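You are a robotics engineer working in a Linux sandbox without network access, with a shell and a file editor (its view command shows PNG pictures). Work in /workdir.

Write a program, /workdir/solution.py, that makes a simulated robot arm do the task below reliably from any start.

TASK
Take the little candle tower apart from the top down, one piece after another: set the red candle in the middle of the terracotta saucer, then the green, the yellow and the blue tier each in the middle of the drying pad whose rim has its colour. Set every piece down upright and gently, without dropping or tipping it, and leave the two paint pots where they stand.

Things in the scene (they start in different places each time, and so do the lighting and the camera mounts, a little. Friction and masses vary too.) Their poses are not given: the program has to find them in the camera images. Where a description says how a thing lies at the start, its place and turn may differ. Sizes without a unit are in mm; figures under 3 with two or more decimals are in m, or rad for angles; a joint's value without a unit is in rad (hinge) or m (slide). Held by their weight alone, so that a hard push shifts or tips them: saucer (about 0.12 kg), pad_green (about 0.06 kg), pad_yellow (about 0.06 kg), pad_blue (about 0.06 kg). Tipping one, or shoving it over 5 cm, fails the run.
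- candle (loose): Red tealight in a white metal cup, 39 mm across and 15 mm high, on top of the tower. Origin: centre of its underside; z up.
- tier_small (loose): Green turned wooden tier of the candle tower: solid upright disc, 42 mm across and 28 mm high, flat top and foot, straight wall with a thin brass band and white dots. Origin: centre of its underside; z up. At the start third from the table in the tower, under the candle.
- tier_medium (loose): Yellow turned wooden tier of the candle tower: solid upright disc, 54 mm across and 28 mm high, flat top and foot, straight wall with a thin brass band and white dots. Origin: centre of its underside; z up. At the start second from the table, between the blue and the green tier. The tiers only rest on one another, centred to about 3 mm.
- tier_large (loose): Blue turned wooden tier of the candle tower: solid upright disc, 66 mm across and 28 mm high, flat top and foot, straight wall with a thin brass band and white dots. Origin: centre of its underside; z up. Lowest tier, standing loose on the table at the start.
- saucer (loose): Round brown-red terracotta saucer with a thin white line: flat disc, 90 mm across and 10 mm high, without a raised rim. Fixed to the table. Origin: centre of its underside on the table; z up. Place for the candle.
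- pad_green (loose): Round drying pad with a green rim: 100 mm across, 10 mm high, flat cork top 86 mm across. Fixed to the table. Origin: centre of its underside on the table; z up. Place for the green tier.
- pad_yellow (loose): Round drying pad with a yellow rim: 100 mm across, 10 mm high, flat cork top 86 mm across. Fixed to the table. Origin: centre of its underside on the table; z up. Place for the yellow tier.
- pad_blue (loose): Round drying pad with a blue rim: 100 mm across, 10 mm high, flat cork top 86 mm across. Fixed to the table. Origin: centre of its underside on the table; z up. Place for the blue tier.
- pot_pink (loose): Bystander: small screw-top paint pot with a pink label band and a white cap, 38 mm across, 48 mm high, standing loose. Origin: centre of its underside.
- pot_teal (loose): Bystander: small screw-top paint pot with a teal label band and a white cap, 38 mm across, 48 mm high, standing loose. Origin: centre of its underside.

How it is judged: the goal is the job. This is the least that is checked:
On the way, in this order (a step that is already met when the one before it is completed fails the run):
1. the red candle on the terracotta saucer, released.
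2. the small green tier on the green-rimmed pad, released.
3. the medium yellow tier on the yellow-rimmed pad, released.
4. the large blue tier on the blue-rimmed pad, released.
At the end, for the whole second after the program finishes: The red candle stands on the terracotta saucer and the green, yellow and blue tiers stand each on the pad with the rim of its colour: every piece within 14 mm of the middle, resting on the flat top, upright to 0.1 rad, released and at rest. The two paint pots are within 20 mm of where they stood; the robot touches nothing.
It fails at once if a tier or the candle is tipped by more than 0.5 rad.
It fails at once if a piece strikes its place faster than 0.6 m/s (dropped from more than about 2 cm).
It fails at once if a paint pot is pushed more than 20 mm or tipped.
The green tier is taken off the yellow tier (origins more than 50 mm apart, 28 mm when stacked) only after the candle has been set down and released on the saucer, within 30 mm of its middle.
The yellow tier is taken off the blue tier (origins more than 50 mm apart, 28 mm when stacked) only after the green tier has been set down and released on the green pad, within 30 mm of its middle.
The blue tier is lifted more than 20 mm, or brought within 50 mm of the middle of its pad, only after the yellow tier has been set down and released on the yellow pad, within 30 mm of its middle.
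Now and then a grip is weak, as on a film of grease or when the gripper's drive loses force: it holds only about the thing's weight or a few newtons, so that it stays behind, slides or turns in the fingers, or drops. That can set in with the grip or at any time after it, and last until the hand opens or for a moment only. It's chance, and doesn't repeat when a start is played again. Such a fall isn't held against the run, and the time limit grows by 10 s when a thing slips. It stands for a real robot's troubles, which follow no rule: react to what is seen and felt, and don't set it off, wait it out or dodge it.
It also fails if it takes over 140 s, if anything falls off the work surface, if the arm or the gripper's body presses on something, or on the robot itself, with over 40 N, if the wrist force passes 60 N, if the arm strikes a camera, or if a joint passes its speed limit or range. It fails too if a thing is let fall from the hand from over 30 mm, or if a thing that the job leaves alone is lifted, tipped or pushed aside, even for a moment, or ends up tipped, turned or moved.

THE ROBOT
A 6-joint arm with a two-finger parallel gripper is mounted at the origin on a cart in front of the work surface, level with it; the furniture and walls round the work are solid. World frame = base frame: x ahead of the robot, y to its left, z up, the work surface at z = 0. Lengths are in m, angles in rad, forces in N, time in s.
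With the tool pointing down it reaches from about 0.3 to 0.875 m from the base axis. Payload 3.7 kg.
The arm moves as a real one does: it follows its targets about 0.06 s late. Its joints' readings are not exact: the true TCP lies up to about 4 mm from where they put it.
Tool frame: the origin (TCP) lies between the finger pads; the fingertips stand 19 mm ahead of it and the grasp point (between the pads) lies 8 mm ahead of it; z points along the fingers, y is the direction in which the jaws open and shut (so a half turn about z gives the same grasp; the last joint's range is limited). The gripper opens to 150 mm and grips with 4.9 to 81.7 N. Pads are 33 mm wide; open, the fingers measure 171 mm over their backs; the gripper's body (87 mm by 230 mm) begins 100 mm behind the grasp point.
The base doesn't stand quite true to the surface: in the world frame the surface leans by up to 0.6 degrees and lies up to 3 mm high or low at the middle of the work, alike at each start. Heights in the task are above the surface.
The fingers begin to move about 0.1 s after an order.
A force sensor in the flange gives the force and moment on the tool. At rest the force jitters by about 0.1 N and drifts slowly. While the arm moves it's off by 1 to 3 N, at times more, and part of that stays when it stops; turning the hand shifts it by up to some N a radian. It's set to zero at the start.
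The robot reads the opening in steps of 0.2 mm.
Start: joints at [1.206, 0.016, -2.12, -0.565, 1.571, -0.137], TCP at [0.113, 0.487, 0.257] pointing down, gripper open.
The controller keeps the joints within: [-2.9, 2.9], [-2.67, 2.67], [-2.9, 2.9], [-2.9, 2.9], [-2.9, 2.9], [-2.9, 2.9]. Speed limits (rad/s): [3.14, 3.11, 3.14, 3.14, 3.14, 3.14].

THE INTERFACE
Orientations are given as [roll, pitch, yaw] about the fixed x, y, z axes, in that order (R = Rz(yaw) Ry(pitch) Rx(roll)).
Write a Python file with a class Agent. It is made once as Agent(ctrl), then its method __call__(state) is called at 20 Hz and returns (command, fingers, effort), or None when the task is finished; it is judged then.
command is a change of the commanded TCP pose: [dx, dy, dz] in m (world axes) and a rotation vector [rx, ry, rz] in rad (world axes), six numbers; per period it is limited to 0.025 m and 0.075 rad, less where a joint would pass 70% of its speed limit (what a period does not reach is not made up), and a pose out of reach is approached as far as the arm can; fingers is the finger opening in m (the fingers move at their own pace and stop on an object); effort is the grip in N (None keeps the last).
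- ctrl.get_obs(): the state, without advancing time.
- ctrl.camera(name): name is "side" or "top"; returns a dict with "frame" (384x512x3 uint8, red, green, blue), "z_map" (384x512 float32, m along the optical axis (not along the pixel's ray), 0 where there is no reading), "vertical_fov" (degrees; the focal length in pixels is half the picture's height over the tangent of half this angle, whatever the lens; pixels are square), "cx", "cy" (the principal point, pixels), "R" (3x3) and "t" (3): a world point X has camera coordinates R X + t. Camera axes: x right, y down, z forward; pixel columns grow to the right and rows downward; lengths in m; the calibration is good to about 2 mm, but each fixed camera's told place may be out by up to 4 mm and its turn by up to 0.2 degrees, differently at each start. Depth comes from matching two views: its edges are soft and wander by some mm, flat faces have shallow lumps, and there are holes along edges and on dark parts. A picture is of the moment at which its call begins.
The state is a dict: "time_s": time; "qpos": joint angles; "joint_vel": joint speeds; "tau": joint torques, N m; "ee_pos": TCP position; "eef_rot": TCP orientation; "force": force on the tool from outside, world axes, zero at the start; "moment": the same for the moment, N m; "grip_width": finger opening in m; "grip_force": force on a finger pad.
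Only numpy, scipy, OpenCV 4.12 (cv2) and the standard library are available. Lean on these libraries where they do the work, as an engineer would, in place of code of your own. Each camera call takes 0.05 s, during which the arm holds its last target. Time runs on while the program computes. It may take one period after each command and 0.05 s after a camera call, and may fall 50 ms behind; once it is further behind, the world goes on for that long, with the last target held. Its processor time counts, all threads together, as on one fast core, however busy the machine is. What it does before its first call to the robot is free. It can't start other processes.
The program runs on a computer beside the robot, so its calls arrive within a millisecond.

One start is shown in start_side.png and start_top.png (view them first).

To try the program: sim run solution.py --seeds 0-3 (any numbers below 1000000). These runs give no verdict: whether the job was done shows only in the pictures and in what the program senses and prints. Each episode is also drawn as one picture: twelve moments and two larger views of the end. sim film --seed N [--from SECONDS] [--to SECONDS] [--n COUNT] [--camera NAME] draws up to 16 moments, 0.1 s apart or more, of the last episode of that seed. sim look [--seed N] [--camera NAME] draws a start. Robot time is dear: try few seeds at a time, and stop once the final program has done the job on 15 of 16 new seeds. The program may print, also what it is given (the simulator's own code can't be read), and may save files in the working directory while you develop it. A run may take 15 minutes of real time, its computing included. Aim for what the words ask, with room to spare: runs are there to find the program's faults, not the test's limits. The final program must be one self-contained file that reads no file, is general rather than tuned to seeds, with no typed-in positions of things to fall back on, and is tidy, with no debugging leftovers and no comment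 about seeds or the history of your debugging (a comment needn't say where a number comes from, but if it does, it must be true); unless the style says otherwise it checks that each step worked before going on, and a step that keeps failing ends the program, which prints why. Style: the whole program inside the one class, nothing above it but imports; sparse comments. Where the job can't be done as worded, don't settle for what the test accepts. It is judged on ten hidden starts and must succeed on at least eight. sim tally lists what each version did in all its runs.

View /workdir/start_side.png

View /workdir/start_top.png

```bash
cd /workdir; ls -la; sim --help; sim run --help; python3 -V; nproc
```

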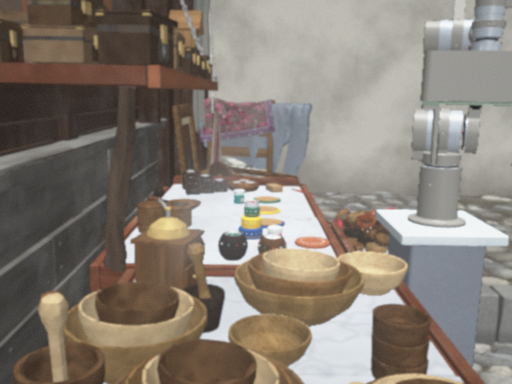

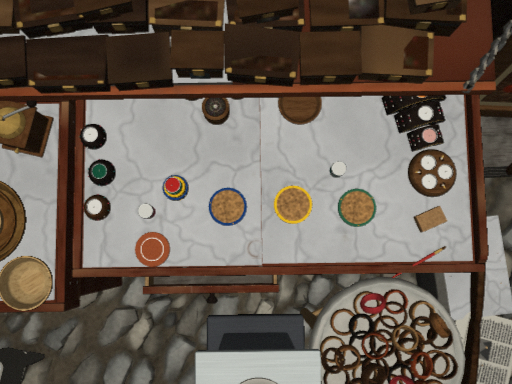

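```text
total 616
drwxr-xr-x  3 agent agent   4096 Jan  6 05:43 .
drwxr-xr-x 23 root  root    4096 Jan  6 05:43 ..
drwxr-xr-x  2 agent agent   4096 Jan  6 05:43 pics
-rw-r--r--  1 agent agent 294898 Jan  1  1970 start_side.png
-rw-r--r--  1 agent agent 322864 Jan  1  1970 start_top.png
usage: sim [-h] {run,look,film,tally} ...

positional arguments:
  {run,look,film,tally}

options:
  -h, --help            show this help message and exit
usage: sim run [-h] [--seeds SEEDS] [--film] program

positional arguments:
  program

options:
  -h, --help     show this help message and exit
  --seeds SEEDS
  --film
Python 3.13.15
4
```

```bash
cd /workdir; mkdir -p d; cat > cap.py <<'E'
import numpy as np, pickle, os, glob
class Agent:
    def __init__(s, ctrl):
        s.c=ctrl
    def __call__(s, st):
        n=len(glob.glob('/workdir/d/cap*.pkl'))
        d={'st':st,'top':[s.c.camera('top') for _ in range(3)],'side':[s.c.camera('side') for _ in range(2)]}
        pickle.dump(d,open('/workdir/d/cap%d.pkl'%n,'wb'))
        print(n,st)
        for k in('top','side'): print({a:b for a,b in d[k][0].items() if a not in('frame','z_map')})
        return None
E
sim run cap.py --seeds 0-1; sim look --help; sim film --help; ls d pics
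```

```text
seed 0: ran (1.55 s)
  peaks (forces smoothed over 0.04 s; joint_speed as a share of its limit): {'wrist_N': 0.04, 'joint_speed': 0.0}
  printed:
    0 {'time_s': 0.0, 'qpos': array([ 1.20618849,  0.01617284, -2.11961704, -0.56426812,  1.57080236,
           -0.13683241]), 'joint_vel': array([ 0.00152988, -0.00335025, -0.0038974 , -0.00148165, -0.00273235,
           -0.0002173 ]), 'tau': array([-2.81614412e-02, -2.10507056e+01,  1.82589283e+01, -4.77495913e+00,
           -8.55727354e-03,  4.63155040e-03]), 'ee_pos': array([0.1128394 , 0.48693666, 0.25728867]), 'eef_rot': array([-3.14148773e+00,  7.17823783e-04,  1.34302093e+00]), 'force': array([0., 0., 0.]), 'moment': array([-7.20445265e-05, -1.01368950e-03,  6.13191323e-04]), 'grip_force': 0.0, 'grip_width': 0.149947}
    {'vertical_fov': 39.212369128506474, 'cx': 250.20901235526574, 'cy': 196.3236042160881, 'R': array([[ 0.0040833 , -0.9999817 ,  0.00446473],
           [-0.99335282, -0.00456976, -0.11501867],
           [ 0.11503697, -0.0039654 , -0.9933533 ]]), 't': array([0.02048229, 0.55311078, 1.32629194])}
    {'vertical_fov': 40.61935398358126, 'cx': 258.7512649818847, 'cy': 197.40944897253323, 'R': array([[-0.99981005,  0.01476741, -0.01271991],
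           [ 0.01526414,  0.18746279, -0.9821531 ],
           [-0.01211935, -0.98216069, -0.18765259]]), 't': array([0.53194284, 0.06819859, 1.60373201])}
seed 1: ran (1.55 s)
  peaks (forces smoothed over 0.04 s; joint_speed as a share of its limit): {'wrist_N': 0.04, 'joint_speed': 0.0}
  printed:
    0 {'time_s': 0.0, 'qpos': array([ 1.20620345,  0.01618654, -2.1196379 , -0.56428301,  1.57080658,
           -0.13679284]), 'joint_vel': array([-0.00075297, -0.001741  , -0.00341051, -0.00024512,  0.00362011,
            0.00266313]), 'tau': array([-2.56933012e-02, -2.10656305e+01,  1.82645614e+01, -4.77326888e+00,
            4.01981846e-03,  1.06778183e-02]), 'ee_pos': array([0.11282916, 0.48693366, 0.25727486]), 'eef_rot': array([-3.14148089e+00,  7.36747922e-04,  1.34299633e+00]), 'force': array([0., 0., 0.]), 'moment': array([0.01174924, 0.00783237, 0.00442724]), 'grip_force': 0.0, 'grip_width': 0.149947}
    {'vertical_fov': 39.212369128506474, 'cx': 250.20901235526574, 'cy': 196.3236042160881, 'R': array([[-0.01929735, -0.99977685,  0.00859479],
           [-0.99572157,  0.01844068, -0.09054556],
           [ 0.09036686, -0.0103053 , -0.99585523]]), 't': array([0.01266778, 0.52178747, 1.33653299])}
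    {'vertical_fov': 40.61935398358126, 'cx': 258.7512649818847, 'cy': 197.40944897253323, 'R': array([[-0.99959486,  0.02764097, -0.00678842],
           [ 0.01234486,  0.20613415, -0.97844587],
           [-0.02564587, -0.97813327, -0.20639186]]), 't': array([0.5271716 , 0.06050741, 1.62225516])}
2 run
usage: sim look [-h] [--seed SEED] [--camera CAMERA]

options:
  -h, --help       show this help message and exit
  --seed SEED
  --camera CAMERA
usage: sim film [-h] [--seed SEED] [--from START] [--to STOP] [--n N]
                [--camera CAMERA]

options:
  -h, --help       show this help message and exit
  --seed SEED
  --from START
  --to STOP
  --n N
  --camera CAMERA
d:
cap0.pkl

pics:
```

```bash
cd /workdir; rm d/*; sed -i "s/n=len.*/n=int(abs(s.c.camera('top')['t'][0])*1e8)/; s/print(n,st)/print(n)/; /for k in/d" cap.py; sim run cap.py --seeds 0-11 | grep -v peaks; ls d pics
```

```text
seed 0: ran (1.6 s)
  printed:
    2048228
seed 1: ran (1.6 s)
  printed:
    1266778
seed 2: ran (1.6 s)
  printed:
    2586073
seed 3: ran (1.6 s)
  printed:
    1831340
seed 4: ran (1.6 s)
  printed:
    1957274
seed 5: ran (1.6 s)
  printed:
    1767981
seed 6: ran (1.6 s)
  printed:
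    1035714
seed 7: ran (1.6 s)
  printed:
    725005
seed 8: ran (1.6 s)
  printed:
    1306576
seed 9: ran (1.6 s)
  printed:
    1922030
seed 10: ran (1.6 s)
  printed:
    372599
seed 11: ran (1.6 s)
  printed:
    706136
12 run
d:
cap1035714.pkl
cap1266778.pkl
cap1306576.pkl
cap1767981.pkl
cap1831340.pkl
cap1922030.pkl
cap1957274.pkl
cap2048228.pkl
cap2586073.pkl
cap372599.pkl
cap706136.pkl
cap725005.pkl

pics:
```

```bash
cd /workdir; i=0; for n in 2048228 1266778 2586073 1831340 1957274 1767981 1035714 725005 1306576 1922030 372599 706136; do mv d/cap$n.pkl d/s$i.pkl; i=$((i+1)); done
cat > v.py <<'E'
import pickle,cv2,numpy as np
D=[pickle.load(open(f'd/s{i}.pkl','rb')) for i in range(12)]
ims=[cv2.resize(d['top'][0]['frame'][70:290,60:480,::-1],None,fx=1.5,fy=1.5,interpolation=cv2.INTER_CUBIC) for d in D]
cv2.imwrite('a.png',np.vstack([np.hstack(ims[i:i+3]) for i in range(0,12,3)]))
def cloud(c):
    f=192/np.tan(np.radians(c['vertical_fov'])/2);v,u=np.mgrid[:384,:512];z=c['z_map']
    P=np.stack([(u-c['cx'])/f*z,(v-c['cy'])/f*z,z],-1);return (P-c['t'])@c['R']
c=D[0]['top'][0];W=cloud(c)
h=cv2.applyColorMap(np.clip((W[...,2]+.02)/.14*255,0,255).astype('u1'),cv2.COLORMAP_TURBO);h[c['z_map']==0]=0
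c2=D[0]['side'][0];W2=cloud(c2)
h2=cv2.applyColorMap(np.clip((W2[...,2]+.02)/.14*255,0,255).astype('u1'),cv2.COLORMAP_TURBO);h2[c2['z_map']==0]=0
r=lambda a,k:cv2.resize(a,None,fx=k,fy=k,interpolation=cv2.INTER_NEAREST)
cv2.imwrite('b.png',np.vstack([r(c['frame'][140:280,100:400,::-1],5),r(h[140:280,100:400],5)]))
cv2.imwrite('c.png',np.hstack([r(c2['frame'][170:280,200:340,::-1],6),r(h2[170:280,200:340],6)]))
print(-c['R'].T@c['t'],-c2['R'].T@c2['t'])
E
python3 v.py
```

View /workdir/a.png

View /workdir/b.png

View /workdir/c.png

```text
[0.39677792 0.02826878 1.38100309] [0.55023699 1.55448242 0.37469219]
```

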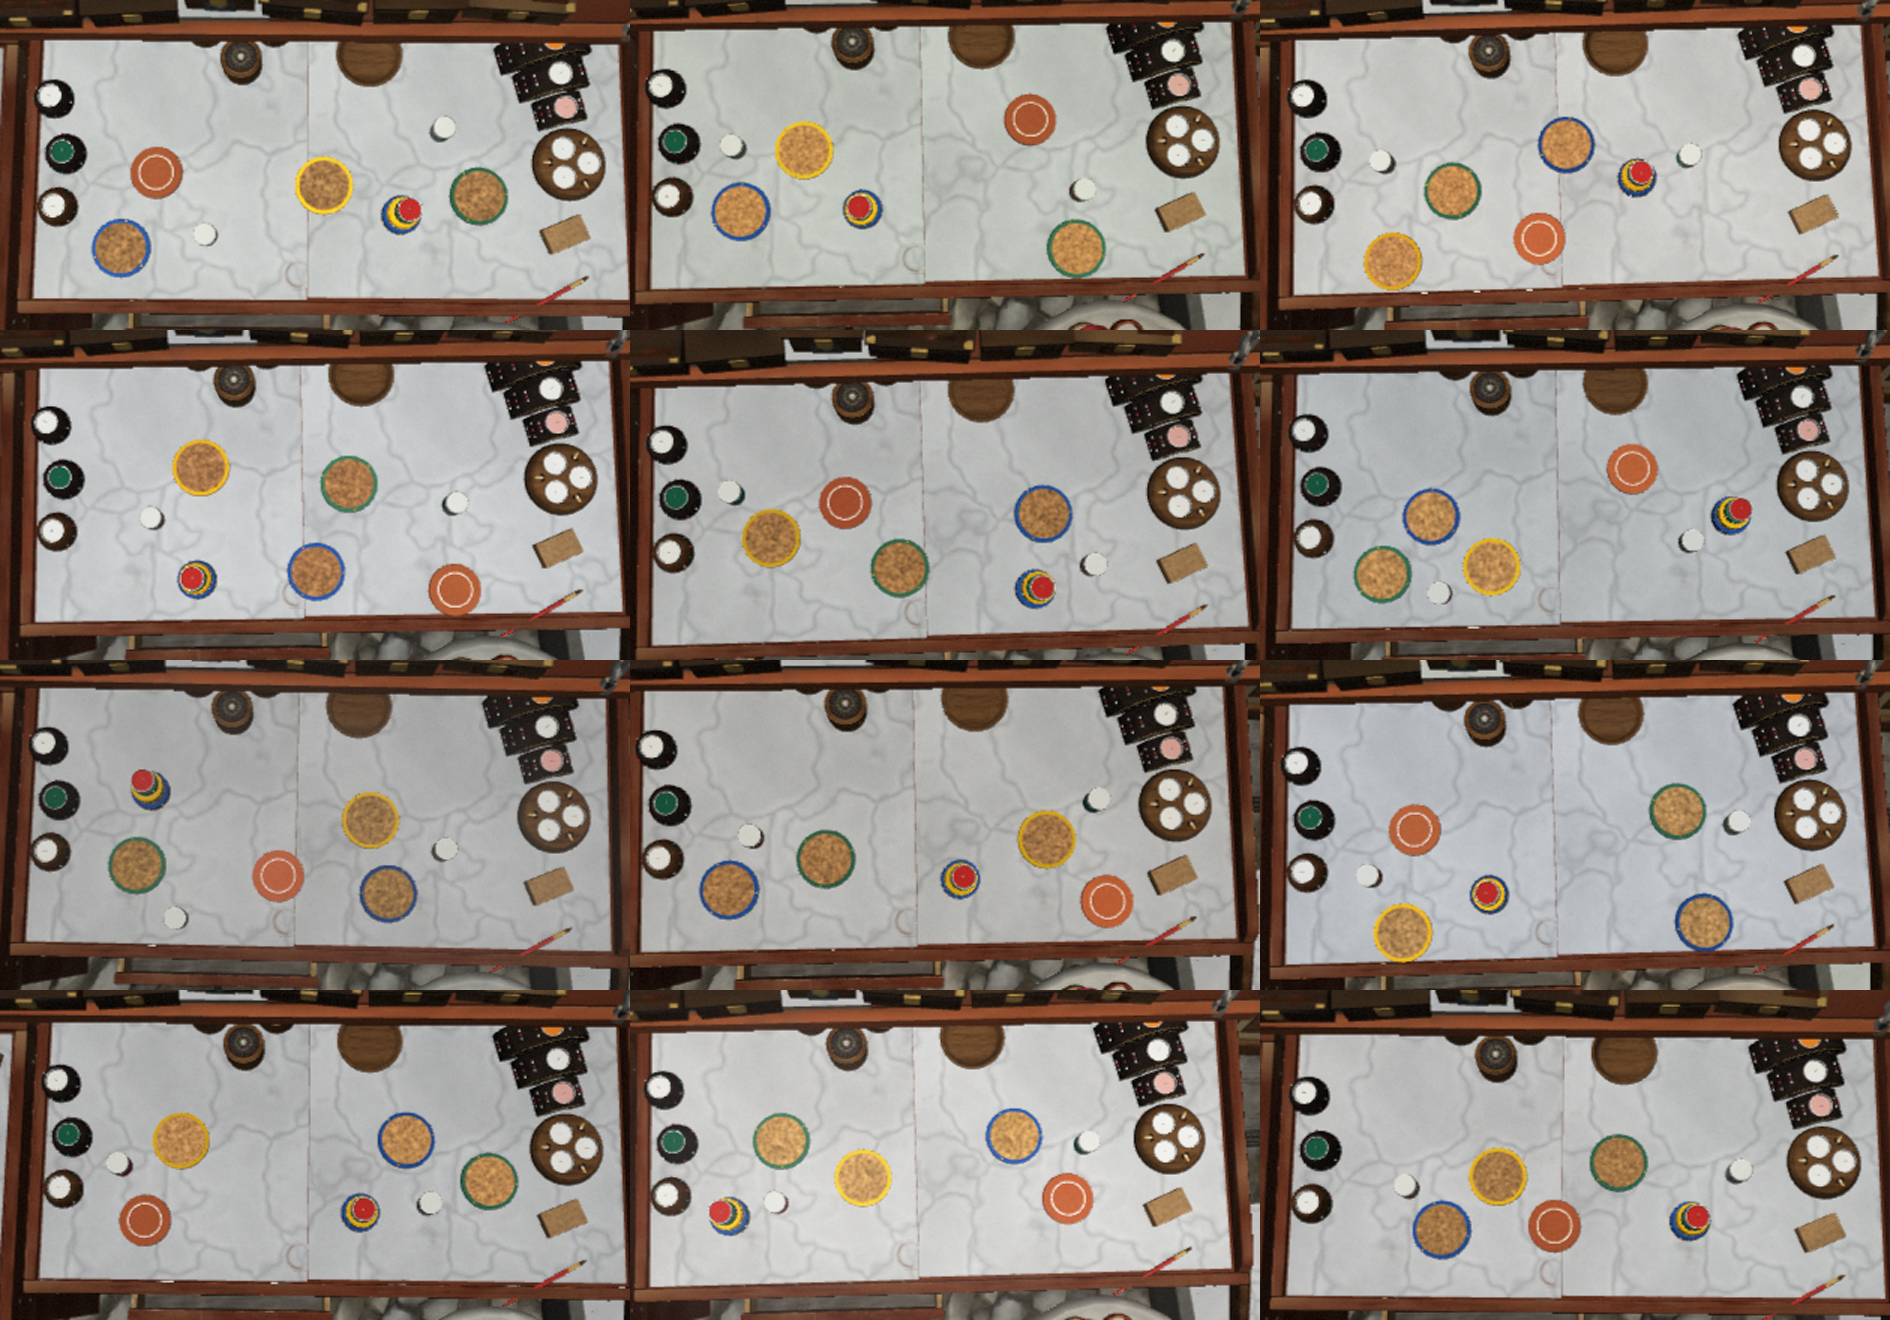

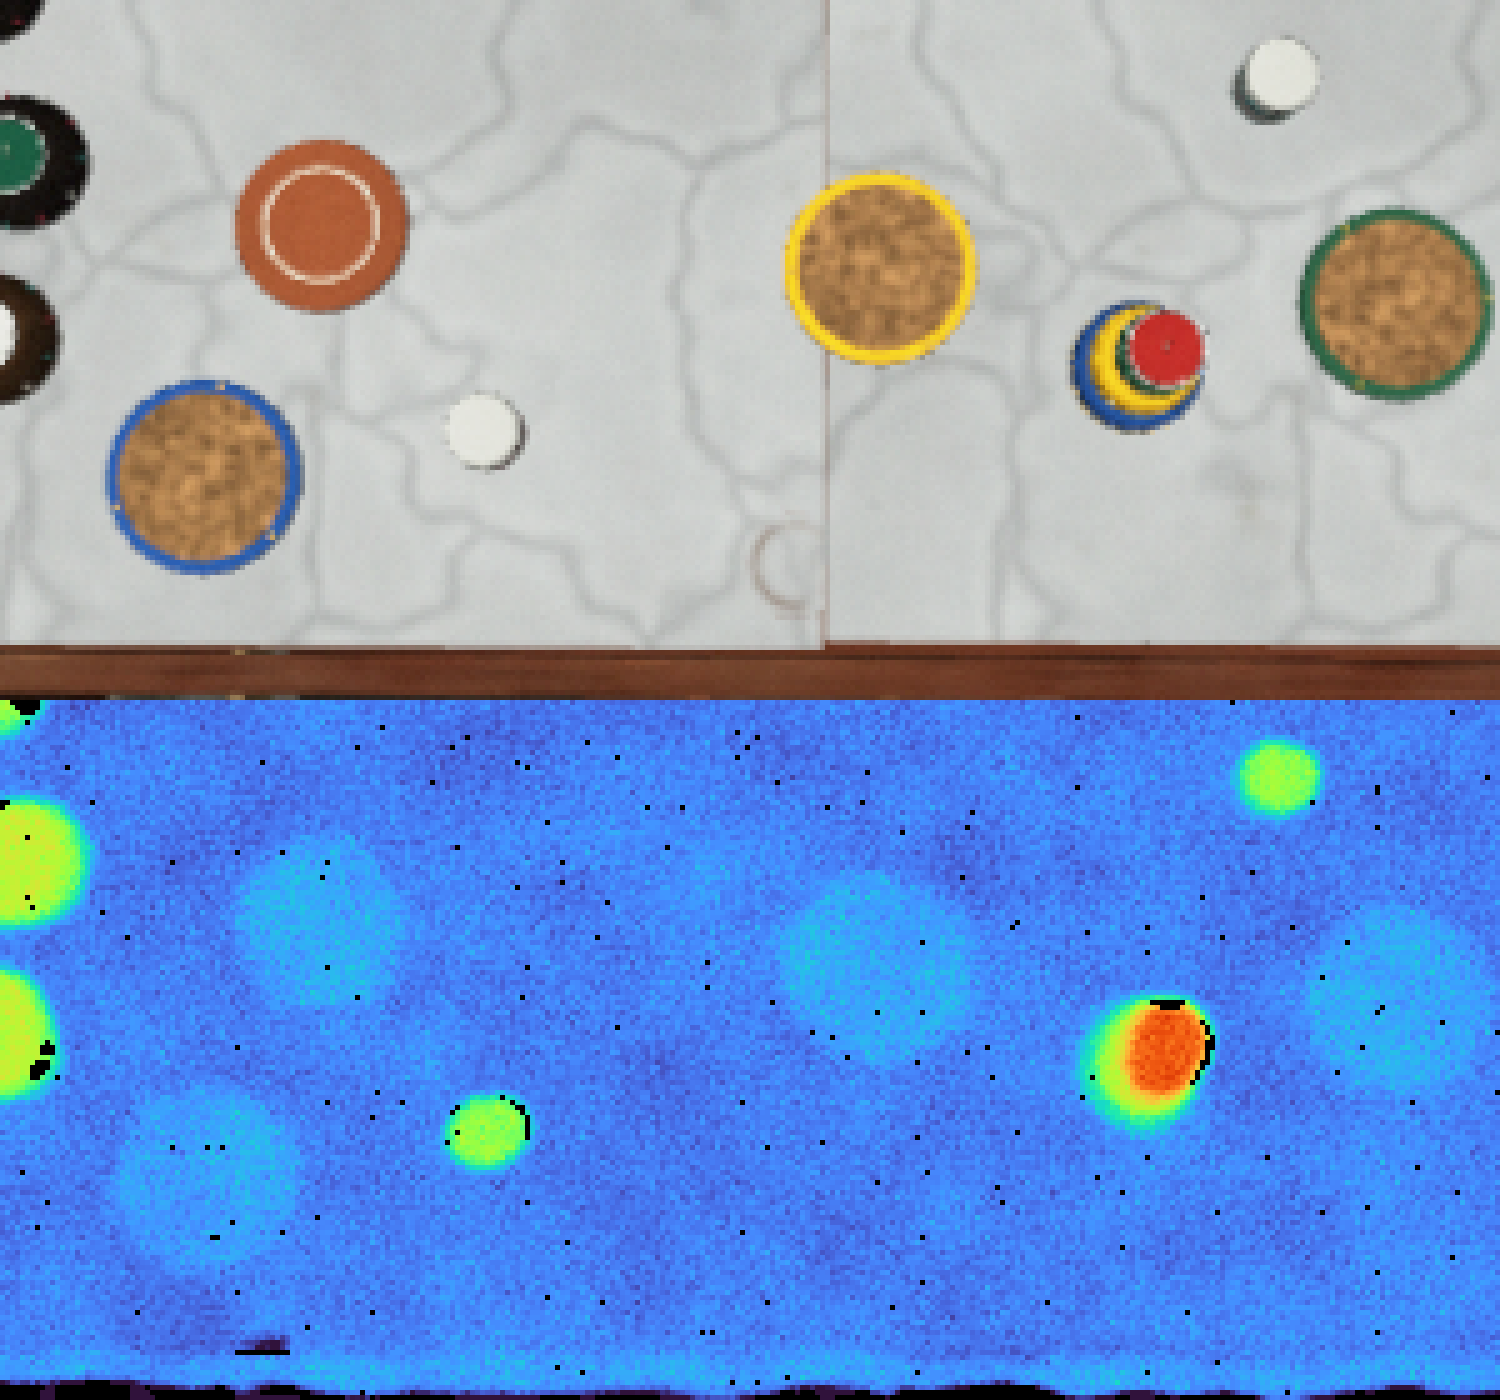

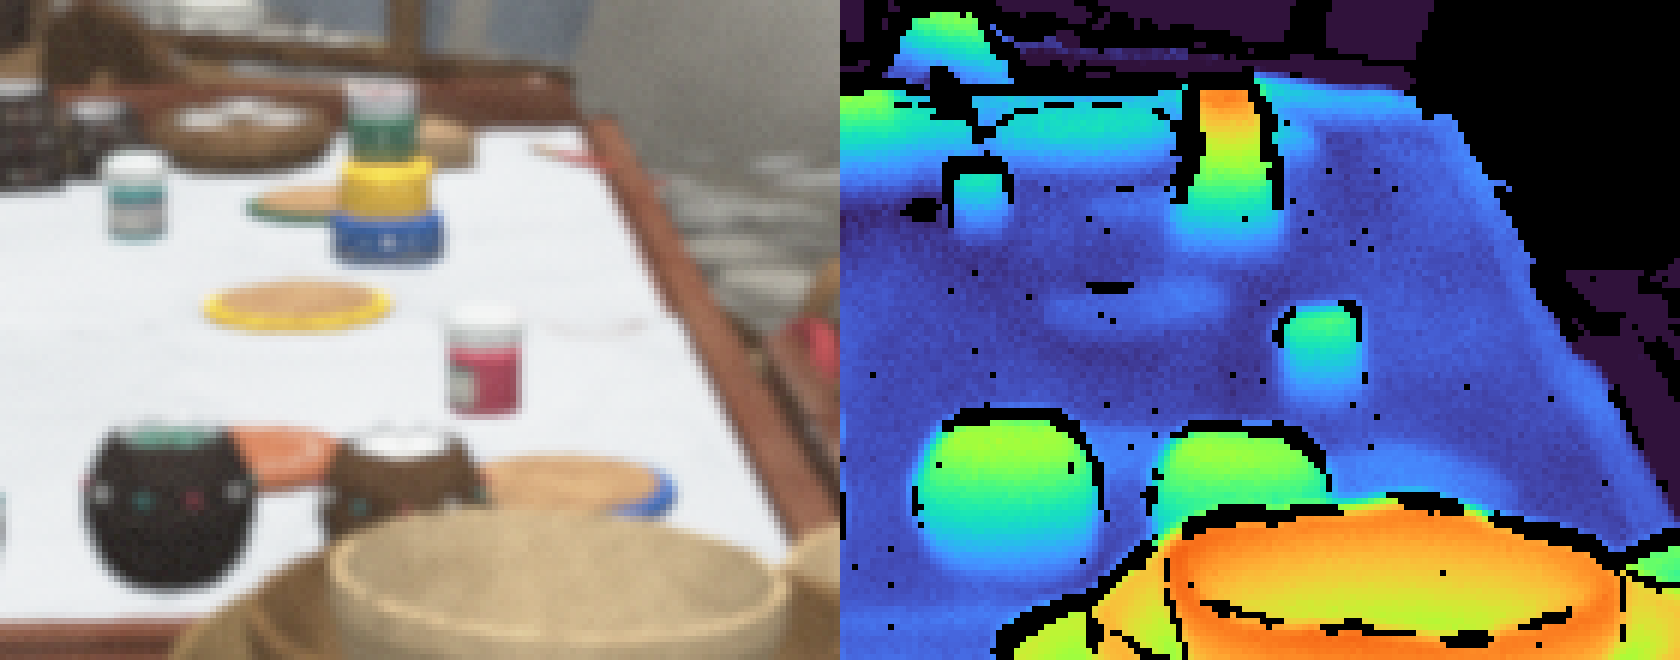

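```bash
cd /workdir; cat > v2.py <<'E'
exec(open('v.py').read().split("c=D[0]")[0])
import matplotlib
E
cat > v2.py <<'E'
exec(open('v.py').read().split("c=D[0]")[0])
img=np.zeros((700,1500,3),'u1')
for k,col in(('top',(0,255,0)),('side',(0,160,255))):
  for d in D[:2]:
    c=d[k][0];W=cloud(c)[c['z_map']>0];W=W[(abs(W[:,1])<.55)]
    u=(W[:,0]*1000+200).astype(int);v=(650-W[:,2]*1000).astype(int);ok=(u>=0)&(u<1500)&(v>=0)&(v<700);img[v[ok],u[ok]]=col
for x in range(0,13):cv2.line(img,(200+x*100,0),(200+x*100,700),(90,90,90));cv2.putText(img,str(x/10),(200+x*100,690),0,.5,(255,255,255))
for z in range(7):cv2.line(img,(0,650-z*100),(1500,650-z*100),(90,90,90))
cv2.imwrite('a.png',img)
for d in D:
    out=[]
    for c in d['top'][:2]:
        W=cloud(c);m=(c['z_map']>0)&(W[...,0]>.38)&(W[...,0]<.72)&(abs(W[...,1])<.4)&(abs(W[...,2])<.02)&(np.ptp(c['frame'],axis=2)<20)
        P=W[m];A=np.c_[P[:,0]-.5,P[:,1],np.ones(len(P))];s=np.linalg.lstsq(A,P[:,2])[0];out.append((np.round(s*1e3,1),round((A@s-P[:,2]).std()*1e3,1)))
    a,b=d['top'][:2];print(out,((a['z_map']-b['z_map'])[m&(a['z_map']>0)]).std(),(a['frame'].astype(float)-b['frame'])[m].std())
E
python3 v2.py
```

View /workdir/a.png

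```text
[(array([-2.4, -0.7,  2.5]), np.float64(3.5)), (array([-1.3, -0.5,  2.3]), np.float64(3.4))] 0.004355449 1.7280147581308287
[(array([-4.8,  0.2, -3.3]), np.float64(3.7)), (array([-5.2,  0.7, -3.3]), np.float64(3.6))] 0.0043593384 1.7920670958715474
[(array([1.8, 0. , 0.2]), np.float64(3.5)), (array([ 1.4, -0.1,  0.2]), np.float64(3.6))] 0.0045057433 1.715851903751649
[(array([-2.4, -5. ,  1.8]), np.float64(3.6)), (array([-2.7, -5.1,  1.7]), np.float64(3.6))] 0.0044359677 1.705376303503721
[(array([-2.8, -0.9, -5.5]), np.float64(3.7)), (array([-3.9, -0.8, -5.4]), np.float64(3.8))] 0.004308703 1.8411065017735193
[(array([-1.6, -1.6, -0. ]), np.float64(3.7)), (array([-1. , -2.3, -0.1]), np.float64(3.6))] 0.004518433 1.8431291577798163
[(array([ 0.3, -4.1,  3. ]), np.float64(3.5)), (array([ 0.2, -3.1,  2.9]), np.float64(3.6))] 0.0044472734 1.8808114751411626
[(array([-1.4, -2.7, -4.2]), np.float64(3.7)), (array([-1.9, -1.7, -4.1]), np.float64(3.6))] 0.0043731485 1.8557179877445864
[(array([-3.2, -3.8,  0.4]), np.float64(3.6)), (array([-4.7, -3.8,  0.5]), np.float64(3.6))] 0.004412069 1.800326809147459
[(array([-1. , -2.7, -0. ]), np.float64(3.6)), (array([-2.4, -3.1, -0.1]), np.float64(3.6))] 0.004512237 1.843245986749524
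[(array([-1.3,  2.8, -3.5]), np.float64(3.7)), (array([-1.9,  0.9, -3.7]), np.float64(3.7))] 0.0044965846 1.646149010753801
[(array([-4.9, -3. ,  3.4]), np.float64(3.4)), (array([-3.9, -2.7,  3.2]), np.float64(3.4))] 0.0042900657 1.7895125957479705
```

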